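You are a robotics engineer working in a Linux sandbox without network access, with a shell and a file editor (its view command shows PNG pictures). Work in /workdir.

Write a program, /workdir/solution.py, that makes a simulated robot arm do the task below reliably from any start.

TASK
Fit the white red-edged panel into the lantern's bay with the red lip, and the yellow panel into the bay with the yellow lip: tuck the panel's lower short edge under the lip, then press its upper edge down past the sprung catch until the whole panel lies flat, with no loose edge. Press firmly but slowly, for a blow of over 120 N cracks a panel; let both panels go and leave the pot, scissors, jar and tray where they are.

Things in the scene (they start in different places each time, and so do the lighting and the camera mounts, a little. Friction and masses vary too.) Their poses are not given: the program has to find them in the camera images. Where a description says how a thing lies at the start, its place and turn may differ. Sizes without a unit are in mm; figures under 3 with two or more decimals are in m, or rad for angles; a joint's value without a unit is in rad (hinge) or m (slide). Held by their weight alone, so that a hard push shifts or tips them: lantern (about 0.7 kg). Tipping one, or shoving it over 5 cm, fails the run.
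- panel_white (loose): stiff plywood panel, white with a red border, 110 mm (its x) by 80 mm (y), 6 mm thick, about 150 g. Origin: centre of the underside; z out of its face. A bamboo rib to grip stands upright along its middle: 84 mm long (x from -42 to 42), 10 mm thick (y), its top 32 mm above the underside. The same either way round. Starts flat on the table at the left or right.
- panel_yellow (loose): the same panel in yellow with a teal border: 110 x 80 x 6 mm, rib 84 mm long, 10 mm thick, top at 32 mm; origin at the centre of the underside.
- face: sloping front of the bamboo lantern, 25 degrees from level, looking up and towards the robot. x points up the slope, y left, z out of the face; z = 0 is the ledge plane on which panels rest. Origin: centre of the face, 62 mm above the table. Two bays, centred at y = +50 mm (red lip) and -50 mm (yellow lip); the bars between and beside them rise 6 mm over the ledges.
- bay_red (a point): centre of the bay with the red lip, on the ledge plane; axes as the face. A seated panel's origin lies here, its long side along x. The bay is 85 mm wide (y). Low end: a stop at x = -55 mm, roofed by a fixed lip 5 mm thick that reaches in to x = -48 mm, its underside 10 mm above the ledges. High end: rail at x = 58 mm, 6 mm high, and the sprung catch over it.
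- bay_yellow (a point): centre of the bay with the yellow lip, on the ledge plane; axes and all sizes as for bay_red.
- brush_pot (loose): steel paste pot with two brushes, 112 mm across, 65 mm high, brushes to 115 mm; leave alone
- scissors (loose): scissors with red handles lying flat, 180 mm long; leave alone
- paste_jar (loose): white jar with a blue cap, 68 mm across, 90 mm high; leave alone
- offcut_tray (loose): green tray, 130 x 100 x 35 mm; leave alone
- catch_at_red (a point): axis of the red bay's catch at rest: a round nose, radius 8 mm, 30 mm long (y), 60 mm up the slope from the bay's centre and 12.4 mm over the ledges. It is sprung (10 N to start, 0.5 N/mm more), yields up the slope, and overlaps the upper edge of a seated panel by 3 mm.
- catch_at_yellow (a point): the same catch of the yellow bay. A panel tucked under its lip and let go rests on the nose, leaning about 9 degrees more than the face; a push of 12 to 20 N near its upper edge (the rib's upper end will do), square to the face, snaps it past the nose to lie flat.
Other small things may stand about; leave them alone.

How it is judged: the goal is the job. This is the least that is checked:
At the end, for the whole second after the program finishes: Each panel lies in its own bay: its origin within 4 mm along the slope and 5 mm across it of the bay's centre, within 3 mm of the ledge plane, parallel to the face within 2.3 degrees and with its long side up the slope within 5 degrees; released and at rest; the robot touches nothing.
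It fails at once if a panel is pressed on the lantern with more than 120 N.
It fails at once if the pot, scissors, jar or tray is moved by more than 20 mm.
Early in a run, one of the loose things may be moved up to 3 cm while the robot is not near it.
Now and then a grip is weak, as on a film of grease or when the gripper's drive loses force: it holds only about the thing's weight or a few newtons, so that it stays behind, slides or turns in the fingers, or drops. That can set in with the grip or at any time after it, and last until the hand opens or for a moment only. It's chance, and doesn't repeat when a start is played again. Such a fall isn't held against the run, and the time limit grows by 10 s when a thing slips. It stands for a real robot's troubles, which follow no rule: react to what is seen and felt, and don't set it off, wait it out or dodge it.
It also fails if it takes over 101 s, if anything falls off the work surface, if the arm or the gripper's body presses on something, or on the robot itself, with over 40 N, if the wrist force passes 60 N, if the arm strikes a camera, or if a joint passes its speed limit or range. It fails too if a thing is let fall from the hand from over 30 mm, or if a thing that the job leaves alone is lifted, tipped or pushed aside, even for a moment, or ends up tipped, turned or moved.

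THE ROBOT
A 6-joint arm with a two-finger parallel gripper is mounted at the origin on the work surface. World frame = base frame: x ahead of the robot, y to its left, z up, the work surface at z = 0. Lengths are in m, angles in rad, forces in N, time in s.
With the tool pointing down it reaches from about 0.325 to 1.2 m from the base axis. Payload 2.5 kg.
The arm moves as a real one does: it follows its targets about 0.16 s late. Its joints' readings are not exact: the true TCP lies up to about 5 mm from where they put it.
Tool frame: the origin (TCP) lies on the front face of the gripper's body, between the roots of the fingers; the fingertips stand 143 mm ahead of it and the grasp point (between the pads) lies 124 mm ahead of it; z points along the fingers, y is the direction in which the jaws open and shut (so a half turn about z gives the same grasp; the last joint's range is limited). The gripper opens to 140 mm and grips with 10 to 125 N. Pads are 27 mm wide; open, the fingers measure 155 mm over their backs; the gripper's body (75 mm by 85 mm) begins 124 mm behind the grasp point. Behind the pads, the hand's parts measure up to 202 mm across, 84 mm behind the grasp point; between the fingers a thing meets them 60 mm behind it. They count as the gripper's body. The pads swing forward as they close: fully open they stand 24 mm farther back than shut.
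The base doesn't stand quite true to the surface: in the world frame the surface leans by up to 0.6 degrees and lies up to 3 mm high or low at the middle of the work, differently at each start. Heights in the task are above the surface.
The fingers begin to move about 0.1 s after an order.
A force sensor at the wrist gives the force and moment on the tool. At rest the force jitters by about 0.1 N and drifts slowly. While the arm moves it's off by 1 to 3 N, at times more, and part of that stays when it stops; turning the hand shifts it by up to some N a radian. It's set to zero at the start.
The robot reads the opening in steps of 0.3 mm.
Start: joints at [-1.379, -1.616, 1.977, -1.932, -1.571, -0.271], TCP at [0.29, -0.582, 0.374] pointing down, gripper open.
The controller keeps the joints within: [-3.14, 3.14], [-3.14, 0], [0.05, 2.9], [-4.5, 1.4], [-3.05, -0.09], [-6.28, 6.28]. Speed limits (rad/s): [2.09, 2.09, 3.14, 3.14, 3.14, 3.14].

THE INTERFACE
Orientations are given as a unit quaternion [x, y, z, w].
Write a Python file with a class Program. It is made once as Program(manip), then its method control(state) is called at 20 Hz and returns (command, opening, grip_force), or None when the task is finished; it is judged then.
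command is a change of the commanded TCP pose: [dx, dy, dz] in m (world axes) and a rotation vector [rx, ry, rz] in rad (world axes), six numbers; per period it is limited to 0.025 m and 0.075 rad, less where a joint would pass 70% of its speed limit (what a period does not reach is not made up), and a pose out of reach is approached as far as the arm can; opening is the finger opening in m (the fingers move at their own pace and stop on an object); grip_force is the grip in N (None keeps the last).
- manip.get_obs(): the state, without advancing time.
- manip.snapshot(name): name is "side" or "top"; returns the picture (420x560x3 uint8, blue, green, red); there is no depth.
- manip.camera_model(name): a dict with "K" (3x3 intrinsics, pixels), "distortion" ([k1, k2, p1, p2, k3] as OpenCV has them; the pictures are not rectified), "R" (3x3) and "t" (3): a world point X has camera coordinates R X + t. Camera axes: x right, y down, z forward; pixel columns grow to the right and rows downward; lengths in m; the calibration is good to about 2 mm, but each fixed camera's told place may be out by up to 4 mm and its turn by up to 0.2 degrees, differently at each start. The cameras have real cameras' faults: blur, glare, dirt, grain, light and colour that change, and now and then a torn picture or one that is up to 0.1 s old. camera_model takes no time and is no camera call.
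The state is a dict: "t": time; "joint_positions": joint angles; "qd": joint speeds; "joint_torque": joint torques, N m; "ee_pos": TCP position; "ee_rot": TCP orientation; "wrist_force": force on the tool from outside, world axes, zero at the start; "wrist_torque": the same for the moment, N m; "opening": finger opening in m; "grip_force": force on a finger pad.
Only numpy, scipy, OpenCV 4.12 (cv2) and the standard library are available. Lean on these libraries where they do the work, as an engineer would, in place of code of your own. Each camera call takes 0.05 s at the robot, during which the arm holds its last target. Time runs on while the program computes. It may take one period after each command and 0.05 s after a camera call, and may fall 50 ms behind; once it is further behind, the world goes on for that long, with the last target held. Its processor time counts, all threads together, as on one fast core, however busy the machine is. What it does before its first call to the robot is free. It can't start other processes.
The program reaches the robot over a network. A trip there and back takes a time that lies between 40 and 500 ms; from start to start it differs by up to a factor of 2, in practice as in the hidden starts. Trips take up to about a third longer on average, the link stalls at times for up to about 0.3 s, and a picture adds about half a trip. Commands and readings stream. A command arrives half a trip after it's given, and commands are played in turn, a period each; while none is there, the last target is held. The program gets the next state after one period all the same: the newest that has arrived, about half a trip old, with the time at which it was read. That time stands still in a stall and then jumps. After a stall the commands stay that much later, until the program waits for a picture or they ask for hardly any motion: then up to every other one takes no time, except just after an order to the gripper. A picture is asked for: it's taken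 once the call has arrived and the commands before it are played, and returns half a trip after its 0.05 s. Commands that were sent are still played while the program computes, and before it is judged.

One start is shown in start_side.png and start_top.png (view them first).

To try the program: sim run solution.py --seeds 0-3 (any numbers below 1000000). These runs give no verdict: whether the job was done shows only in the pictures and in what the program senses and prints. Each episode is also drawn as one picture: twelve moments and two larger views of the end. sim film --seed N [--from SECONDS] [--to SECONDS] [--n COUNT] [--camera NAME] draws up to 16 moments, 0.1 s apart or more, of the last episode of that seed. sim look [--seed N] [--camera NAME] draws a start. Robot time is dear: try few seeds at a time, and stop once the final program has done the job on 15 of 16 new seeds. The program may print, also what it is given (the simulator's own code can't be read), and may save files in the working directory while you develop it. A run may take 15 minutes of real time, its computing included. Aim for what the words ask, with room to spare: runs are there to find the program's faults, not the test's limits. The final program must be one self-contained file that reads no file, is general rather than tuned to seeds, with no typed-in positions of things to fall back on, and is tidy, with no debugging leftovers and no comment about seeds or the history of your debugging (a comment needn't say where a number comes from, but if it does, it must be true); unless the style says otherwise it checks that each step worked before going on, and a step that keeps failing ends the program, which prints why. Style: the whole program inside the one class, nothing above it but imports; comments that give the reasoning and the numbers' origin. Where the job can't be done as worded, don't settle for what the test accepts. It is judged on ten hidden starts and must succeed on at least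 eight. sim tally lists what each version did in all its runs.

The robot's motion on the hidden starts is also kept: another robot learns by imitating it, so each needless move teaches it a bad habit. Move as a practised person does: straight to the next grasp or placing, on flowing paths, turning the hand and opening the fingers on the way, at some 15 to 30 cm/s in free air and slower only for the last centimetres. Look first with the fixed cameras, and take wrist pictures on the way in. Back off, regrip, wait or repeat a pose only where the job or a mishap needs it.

View /workdir/start_side.png

View /workdir/start_top.png

```bash
cd /workdir; ls -la; sim --help; sim run --help; sim film --help; sim look --help; nproc; python3 -c "import cv2,scipy,numpy;print(cv2.__version__,scipy.__version__,numpy.__version__)"
```

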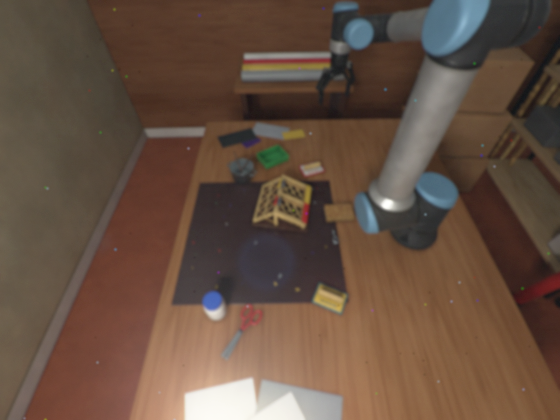

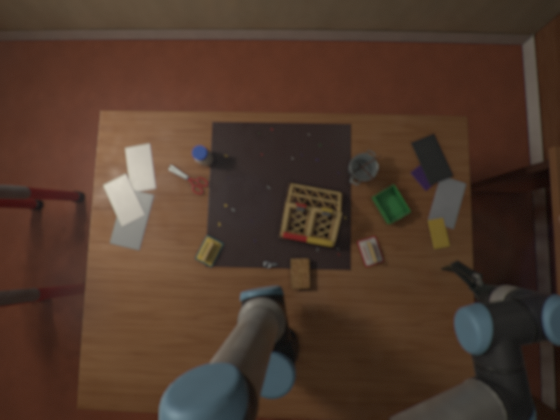

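```text
total 500
drwxr-xr-x  3 agent agent   4096 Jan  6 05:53 .
drwxr-xr-x 23 root  root    4096 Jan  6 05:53 ..
drwxr-xr-x  2 agent agent   4096 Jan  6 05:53 pics
-rw-r--r--  1 agent agent 254520 Jan  1  1970 start_side.png
-rw-r--r--  1 agent agent 240169 Jan  1  1970 start_top.png
usage: sim [-h] {run,look,film,tally} ...

positional arguments:
  {run,look,film,tally}

options:
  -h, --help            show this help message and exit
usage: sim run [-h] [--seeds SEEDS] [--film] program

positional arguments:
  program

options:
  -h, --help     show this help message and exit
  --seeds SEEDS
  --film
usage: sim film [-h] [--seed SEED] [--from START] [--to STOP] [--n N]
                [--camera CAMERA]

options:
  -h, --help       show this help message and exit
  --seed SEED
  --from START
  --to STOP
  --n N
  --camera CAMERA
usage: sim look [-h] [--seed SEED] [--camera CAMERA]

options:
  -h, --help       show this help message and exit
  --seed SEED
  --camera CAMERA
4
4.12.0 1.16.1 2.3.5
```

```bash
cd /workdir; mkdir -p data; cat > probe.py <<'E'
import numpy as np, pickle, time, os
class Program:
    def __init__(s,m):
        s.m=m; s.n=0
    def control(s,st):
        m=s.m
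        print(st)
        d={}
        for c in ('top','side'):
            d[c+'_m']=m.camera_model(c); d[c]=[]
        for i in range(4):
            for c in ('top','side'):
                d[c].append(m.snapshot(c)); print(m.get_obs()['t'])
        print(d['top_m'],d['side_m'])
        k=len(os.listdir('/workdir/data'))
        pickle.dump(d,open('/workdir/data/p%d.pkl'%k,'wb'))
        return None
E
sim run probe.py --seeds 0; ls data pics; sim look --seed 1; sim look --seed 1 --camera foo; sim tally
```

```text
seed 0: ran (4.19 s)
  peaks (forces smoothed over 0.04 s; joint_speed as a share of its limit): {'wrist_N': 0.04, 'joint_speed': 0.0}
  printed:
    {'t': 0.0, 'joint_positions': array([-1.37900758, -1.61630411,  1.97741474, -1.93189722, -1.5708005 ,
           -0.27102015]), 'qd': array([ 3.43237622e-04, -6.24669618e-04, -1.20318068e-03, -7.33848779e-04,
           -1.21403173e-03,  7.66432382e-05]), 'joint_torque': array([-1.99581590e-01, -3.97941274e+01, -4.47432294e+01, -4.28238486e+00,
           -1.16167730e-02,  6.20694247e-03]), 'ee_pos': array([ 0.29018813, -0.58163471,  0.37430621]), 'ee_rot': array([ 8.50430265e-01, -5.26087791e-01, -4.83415769e-06, -2.15970626e-06]), 'wrist_force': array([0., 0., 0.]), 'wrist_torque': array([-4.14164600e-05, -5.82742824e-04,  3.52507195e-04]), 'grip_force': 0.0, 'opening': 0.139986}
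    0.2417
    0.625
    0.9583
    1.3417
    1.6917
    2.05
    2.4333
    2.7917
    {'K': array([[292.25,   0.  , 284.25],
           [  0.  , 292.25, 210.75],
           [  0.  ,   0.  ,   1.  ]]), 'distortion': array([-0.0207,  0.    ,  0.    ,  0.    ,  0.    ]), 'R': array([[-0.00591217, -0.9999766 , -0.00344267],
           [-0.99239831,  0.0062905 , -0.12290653],
           [ 0.12292531,  0.00268985, -0.99241228]]), 't': array([-0.05159452,  0.55730549,  1.16000734])} {'K': array([[290.75,   0.  , 284.  ],
           [  0.  , 290.75, 210.75],
           [  0.  ,   0.  ,   1.  ]]), 'distortion': array([-0.0238,  0.    ,  0.    ,  0.    ,  0.    ]), 'R': array([[-0.99943877, -0.03075688,  0.01327282],
           [-0.032035  ,  0.76171069, -0.64712485],
           [ 0.00979349, -0.64718686, -0.76226849]]), 't': array([0.54923311, 0.11531347, 1.16698876])}
1 run
data:
p0.pkl

pics:
picture: /workdir/pics/look_1.png
version 1, probe.py: 1 runs, on seeds 0; peak wrist force 0 N, highest fall 0 mm, largest shift of a thing to be left alone 0 mm
The program as it stands hasn't run.
refused: cameras: side, top
```

```bash
cd /workdir; cat > v.py <<'E'
import pickle,cv2,numpy as np
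d=pickle.load(open('data/p0.pkl','rb'))
for c in('top','side'):
    m=d[c+'_m'];print(-m['R'].T@m['t'])
    a=np.mean(d[c],0).astype(np.uint8)
    cv2.imwrite('/tmp/%s.png'%c,np.vstack([cv2.resize(x[150:330,170:420],None,fx=5,fy=5,interpolation=cv2.INTER_CUBIC) for x in (d[c][0],a)]))
E
python3 v.py
```

View /tmp/top.png

View /tmp/side.png

View /workdir/pics/look_1.png

```text
[ 0.41016973 -0.05821929  1.21952439]
[0.54119003 0.68431699 0.9568911 ]
```

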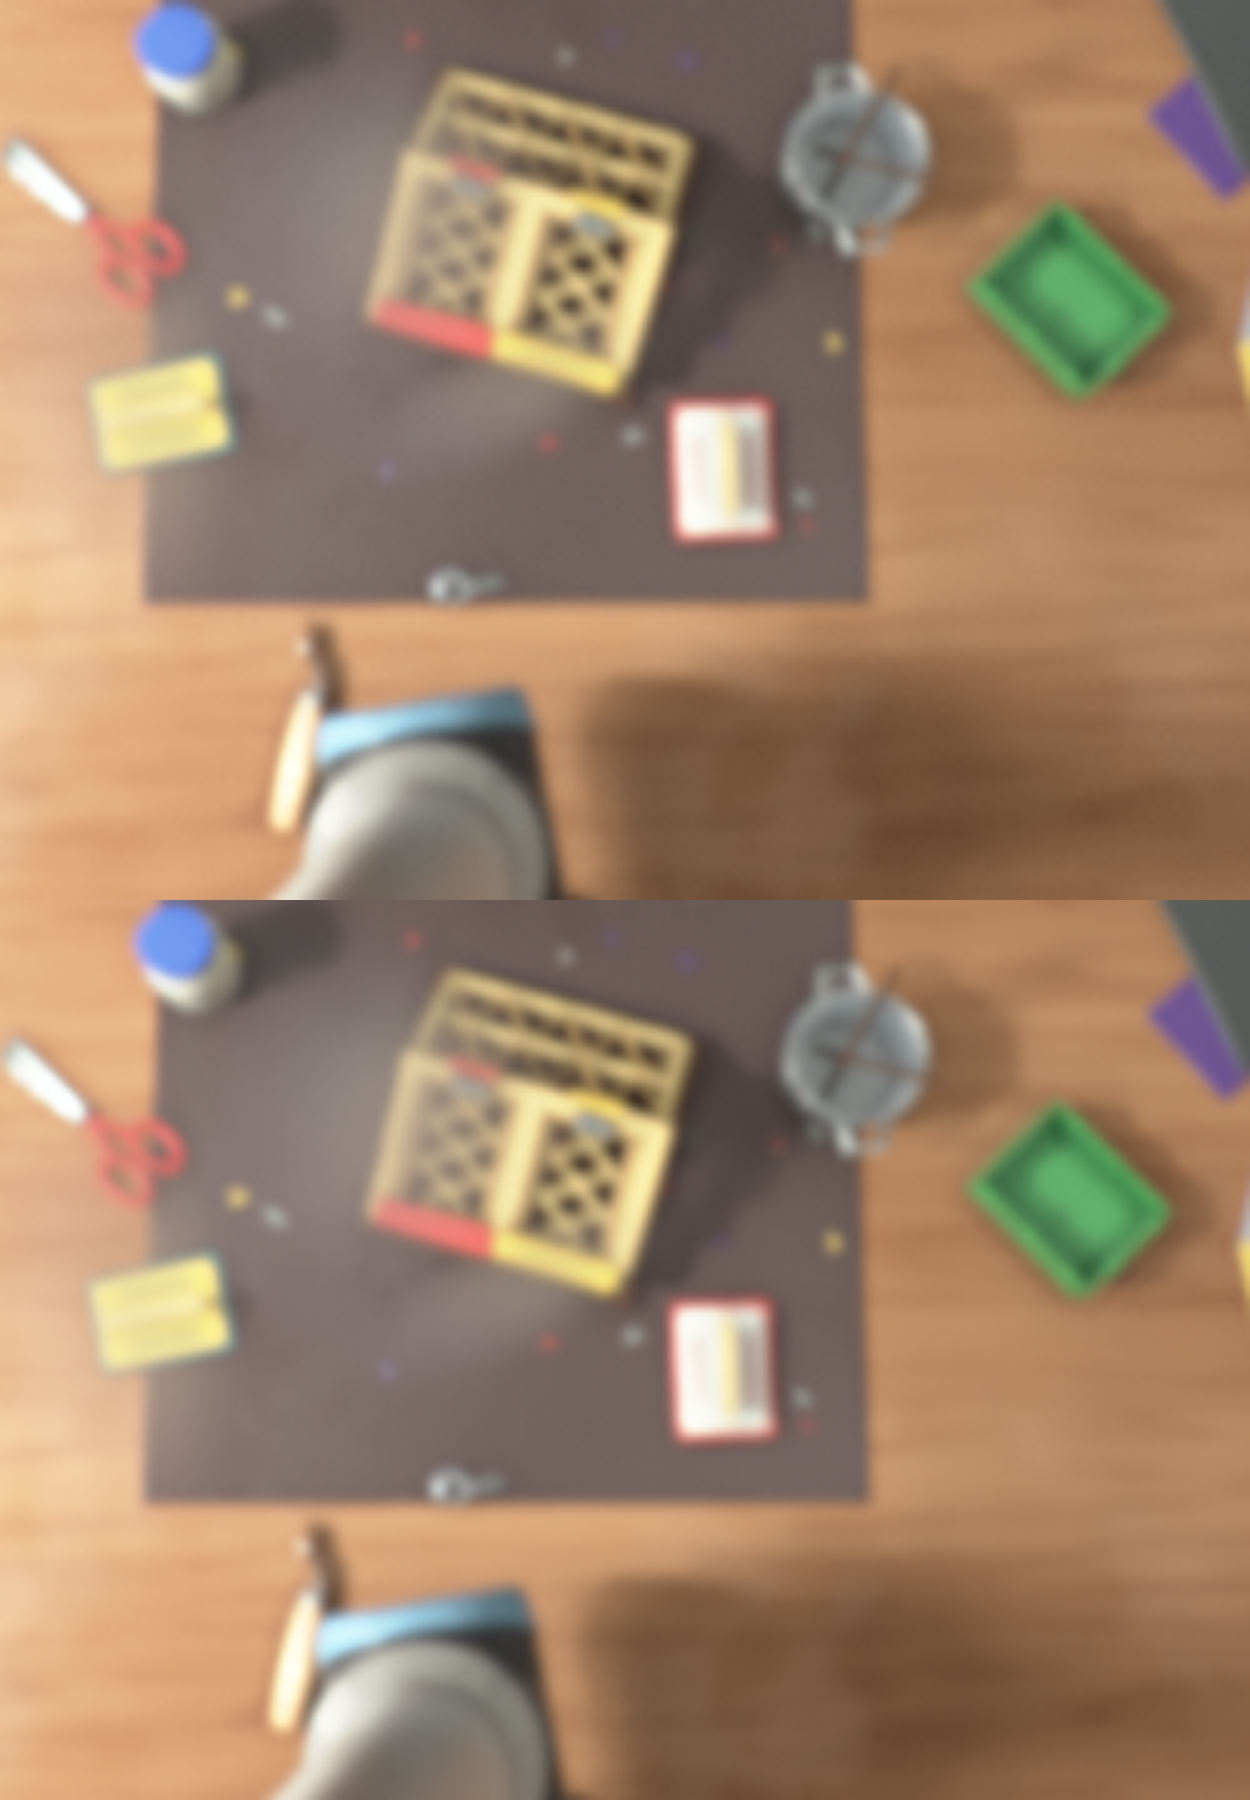

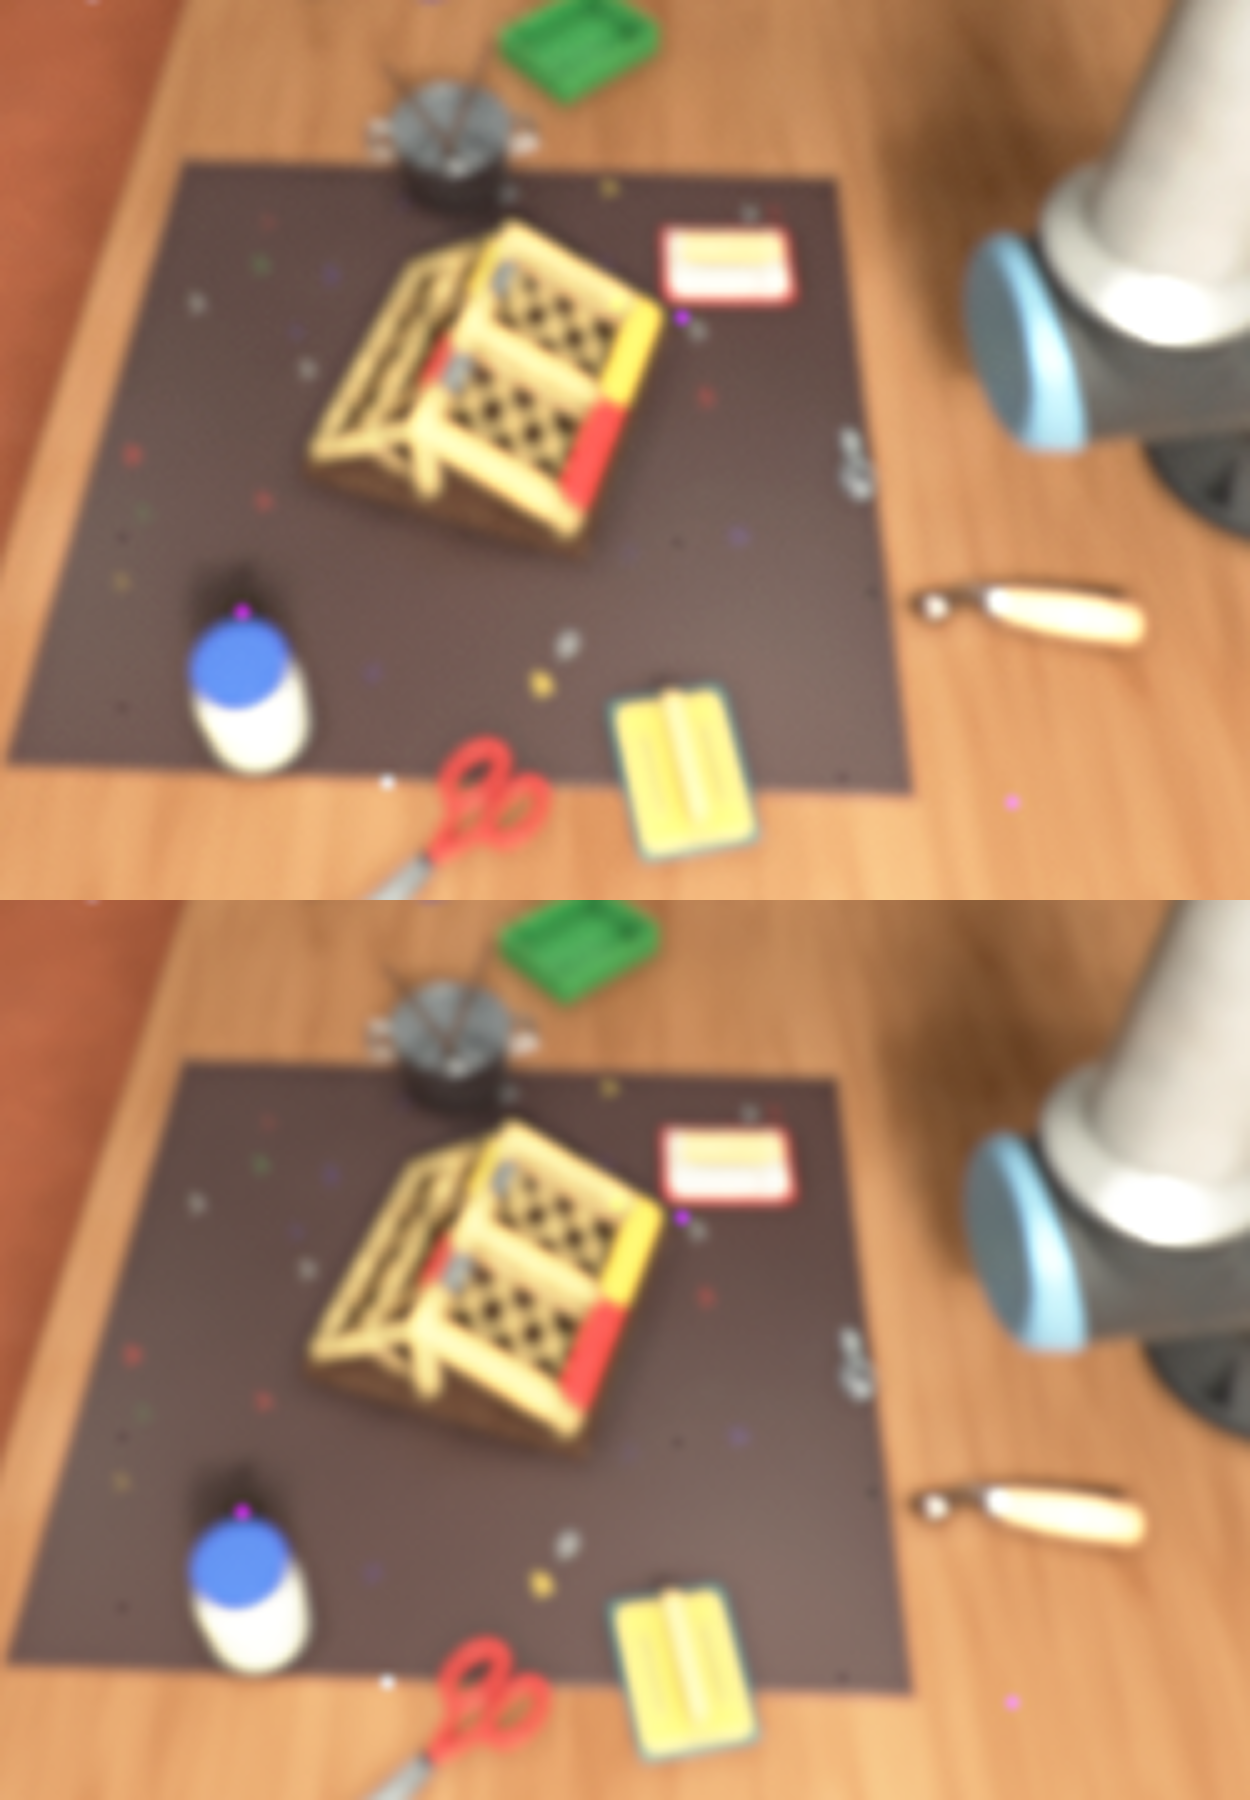

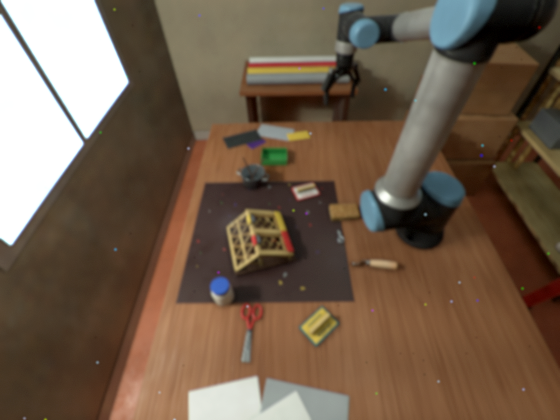

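```bash
cd /workdir; cat > probe.py <<'E'
import numpy as np, pickle, time, os
class Program:
    def __init__(s,m):
        s.m=m; s.n=0
    def control(s,st):
        m=s.m
        d={}
        for c in ('top','side'):
            d[c+'_m']=m.camera_model(c); d[c]=[m.snapshot(c)]
        print(m.get_obs()['t'])
        k=len(os.listdir('/workdir/data'))
        pickle.dump(d,open('/workdir/data/p%d.pkl'%k,'wb'))
        print(k)
        return None
E
for s in 1 2 3 4 5 6 7 8 9 10 11; do sim run probe.py --seeds $s | tr '\n' ' '; echo; done
cat > v.py <<'E'
import pickle,cv2,numpy as np
for c in('top','side'):
    ims=[]
    for k in range(12):
        d=pickle.load(open('data/p%d.pkl'%k,'rb'))
        m=d[c+'_m'];print(c,np.round(-m['R'].T@m['t'],3),m['K'][0,0])
        x=d[c][0]
        ims.append(cv2.resize(x[130:320,160:420] if c=='top' else x[160:350,160:420],None,fx=2.4,fy=2.4,interpolation=cv2.INTER_CUBIC))
    cv2.imwrite('/tmp/%s.png'%c,np.vstack([np.hstack(ims[i:i+3]) for i in range(0,12,3)]))
E
python3 v.py
cat > kin.py <<'E'
import numpy as np
from scipy.spatial.transform import Rotation as Ro
D=[.1807,0,0,.17415,.11985,.11655];A=[0,-.6127,-.57155,0,0,0];AL=[np.pi/2,0,0,np.pi/2,-np.pi/2,0]
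def fk(q):
    T=np.diag([-1.,-1,1,1]);o=[]
    for t,d,a,al in zip(q,D,A,AL):
        c,s,ca,sa=np.cos(t),np.sin(t),np.cos(al),np.sin(al)
        T=T@np.array([[c,-s*ca,s*sa,a*c],[s,c*ca,-c*sa,a*s],[0,sa,ca,d],[0,0,0,1]]);o.append(T)
    return o
if __name__=='__main__':
    q=[-1.37900758, -1.61630411,  1.97741474, -1.93189722, -1.5708005 ,-0.27102015]
    print(fk(q)[-1].round(4)); print(Ro.from_quat([ 8.50430265e-01, -5.26087791e-01, -4.83415769e-06, -2.15970626e-06]).as_matrix().round(3))
E
python3 kin.py
```

View /tmp/top.png

View /tmp/side.png

```text
seed 1: ran (2.14 s, 0.17 s of it while the program computed)   peaks (forces smoothed over 0.04 s; joint_speed as a share of its limit): {'wrist_N': 0.03, 'joint_speed': 0.0}   printed:     0.75     1 1 run 
seed 2: ran (1.92 s, 0.06 s of it while the program computed)   peaks (forces smoothed over 0.04 s; joint_speed as a share of its limit): {'wrist_N': 0.09, 'joint_speed': 0.0}   printed:     0.5417     2 1 run 
seed 3: ran (1.98 s)   peaks (forces smoothed over 0.04 s; joint_speed as a share of its limit): {'wrist_N': 0.04, 'joint_speed': 0.0}   printed:     0.5917     3 1 run 
seed 4: ran (2.01 s)   peaks (forces smoothed over 0.04 s; joint_speed as a share of its limit): {'wrist_N': 0.04, 'joint_speed': 0.0}   printed:     0.6167     4 1 run 
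seed 5: ran (1.8 s)   peaks (forces smoothed over 0.04 s; joint_speed as a share of its limit): {'wrist_N': 0.04, 'joint_speed': 0.0}   printed:     0.4333     5 1 run 
seed 6: ran (1.88 s)   peaks (forces smoothed over 0.04 s; joint_speed as a share of its limit): {'wrist_N': 0.03, 'joint_speed': 0.0}   printed:     0.5083     6 1 run 
seed 7: ran (1.92 s)   peaks (forces smoothed over 0.04 s; joint_speed as a share of its limit): {'wrist_N': 0.03, 'joint_speed': 0.0}   printed:     0.5333     7 1 run 
seed 8: ran (1.88 s)   peaks (forces smoothed over 0.04 s; joint_speed as a share of its limit): {'wrist_N': 0.03, 'joint_speed': 0.0}   printed:     0.5083     8 1 run 
seed 9: ran (2.03 s)   peaks (forces smoothed over 0.04 s; joint_speed as a share of its limit): {'wrist_N': 0.04, 'joint_speed': 0.0}   printed:     0.625     9 1 run 
seed 10: ran (2.04 s)   peaks (forces smoothed over 0.04 s; joint_speed as a share of its limit): {'wrist_N': 0.02, 'joint_speed': 0.0}   printed:     0.6167     10 1 run 
seed 11: ran (1.99 s)   peaks (forces smoothed over 0.04 s; joint_speed as a share of its limit): {'wrist_N': 0.04, 'joint_speed': 0.0}   printed:     0.5917     11 1 run 
top [ 0.41  -0.058  1.22 ] 292.25
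top [ 0.405 -0.041  1.241] 292.25
top [ 0.402 -0.032  1.242] 292.25
top [ 0.406 -0.044  1.24 ] 292.25
top [ 0.403 -0.052  1.248] 292.25
top [ 0.404 -0.04   1.23 ] 292.25
top [ 0.441 -0.058  1.235] 292.25
top [ 0.386 -0.06   1.224] 292.25
top [ 0.43  -0.031  1.234] 292.25
top [ 0.411 -0.038  1.243] 292.25
top [ 0.439 -0.054  1.252] 292.25
top [ 0.397 -0.045  1.246] 292.25
side [0.541 0.684 0.957] 290.75
side [0.549 0.705 0.964] 290.75
side [0.535 0.7   0.99 ] 290.75
side [0.511 0.709 0.949] 290.75
side [0.562 0.679 0.98 ] 290.75
side [0.525 0.693 0.974] 290.75
side [0.549 0.687 0.966] 290.75
side [0.519 0.676 0.977] 290.75
side [0.56  0.693 0.986] 290.75
side [0.561 0.709 0.97 ] 290.75
side [0.565 0.703 0.992] 290.75
side [0.543 0.691 0.985] 290.75
[[-0.8948 -0.4465 -0.      0.2904]
 [-0.4465  0.8948  0.     -0.582 ]
 [ 0.      0.     -1.      0.4743]
 [ 0.      0.      0.      1.    ]]
[[ 0.446 -0.895 -0.   ]
 [-0.895 -0.446  0.   ]
 [-0.     0.    -1.   ]]
```

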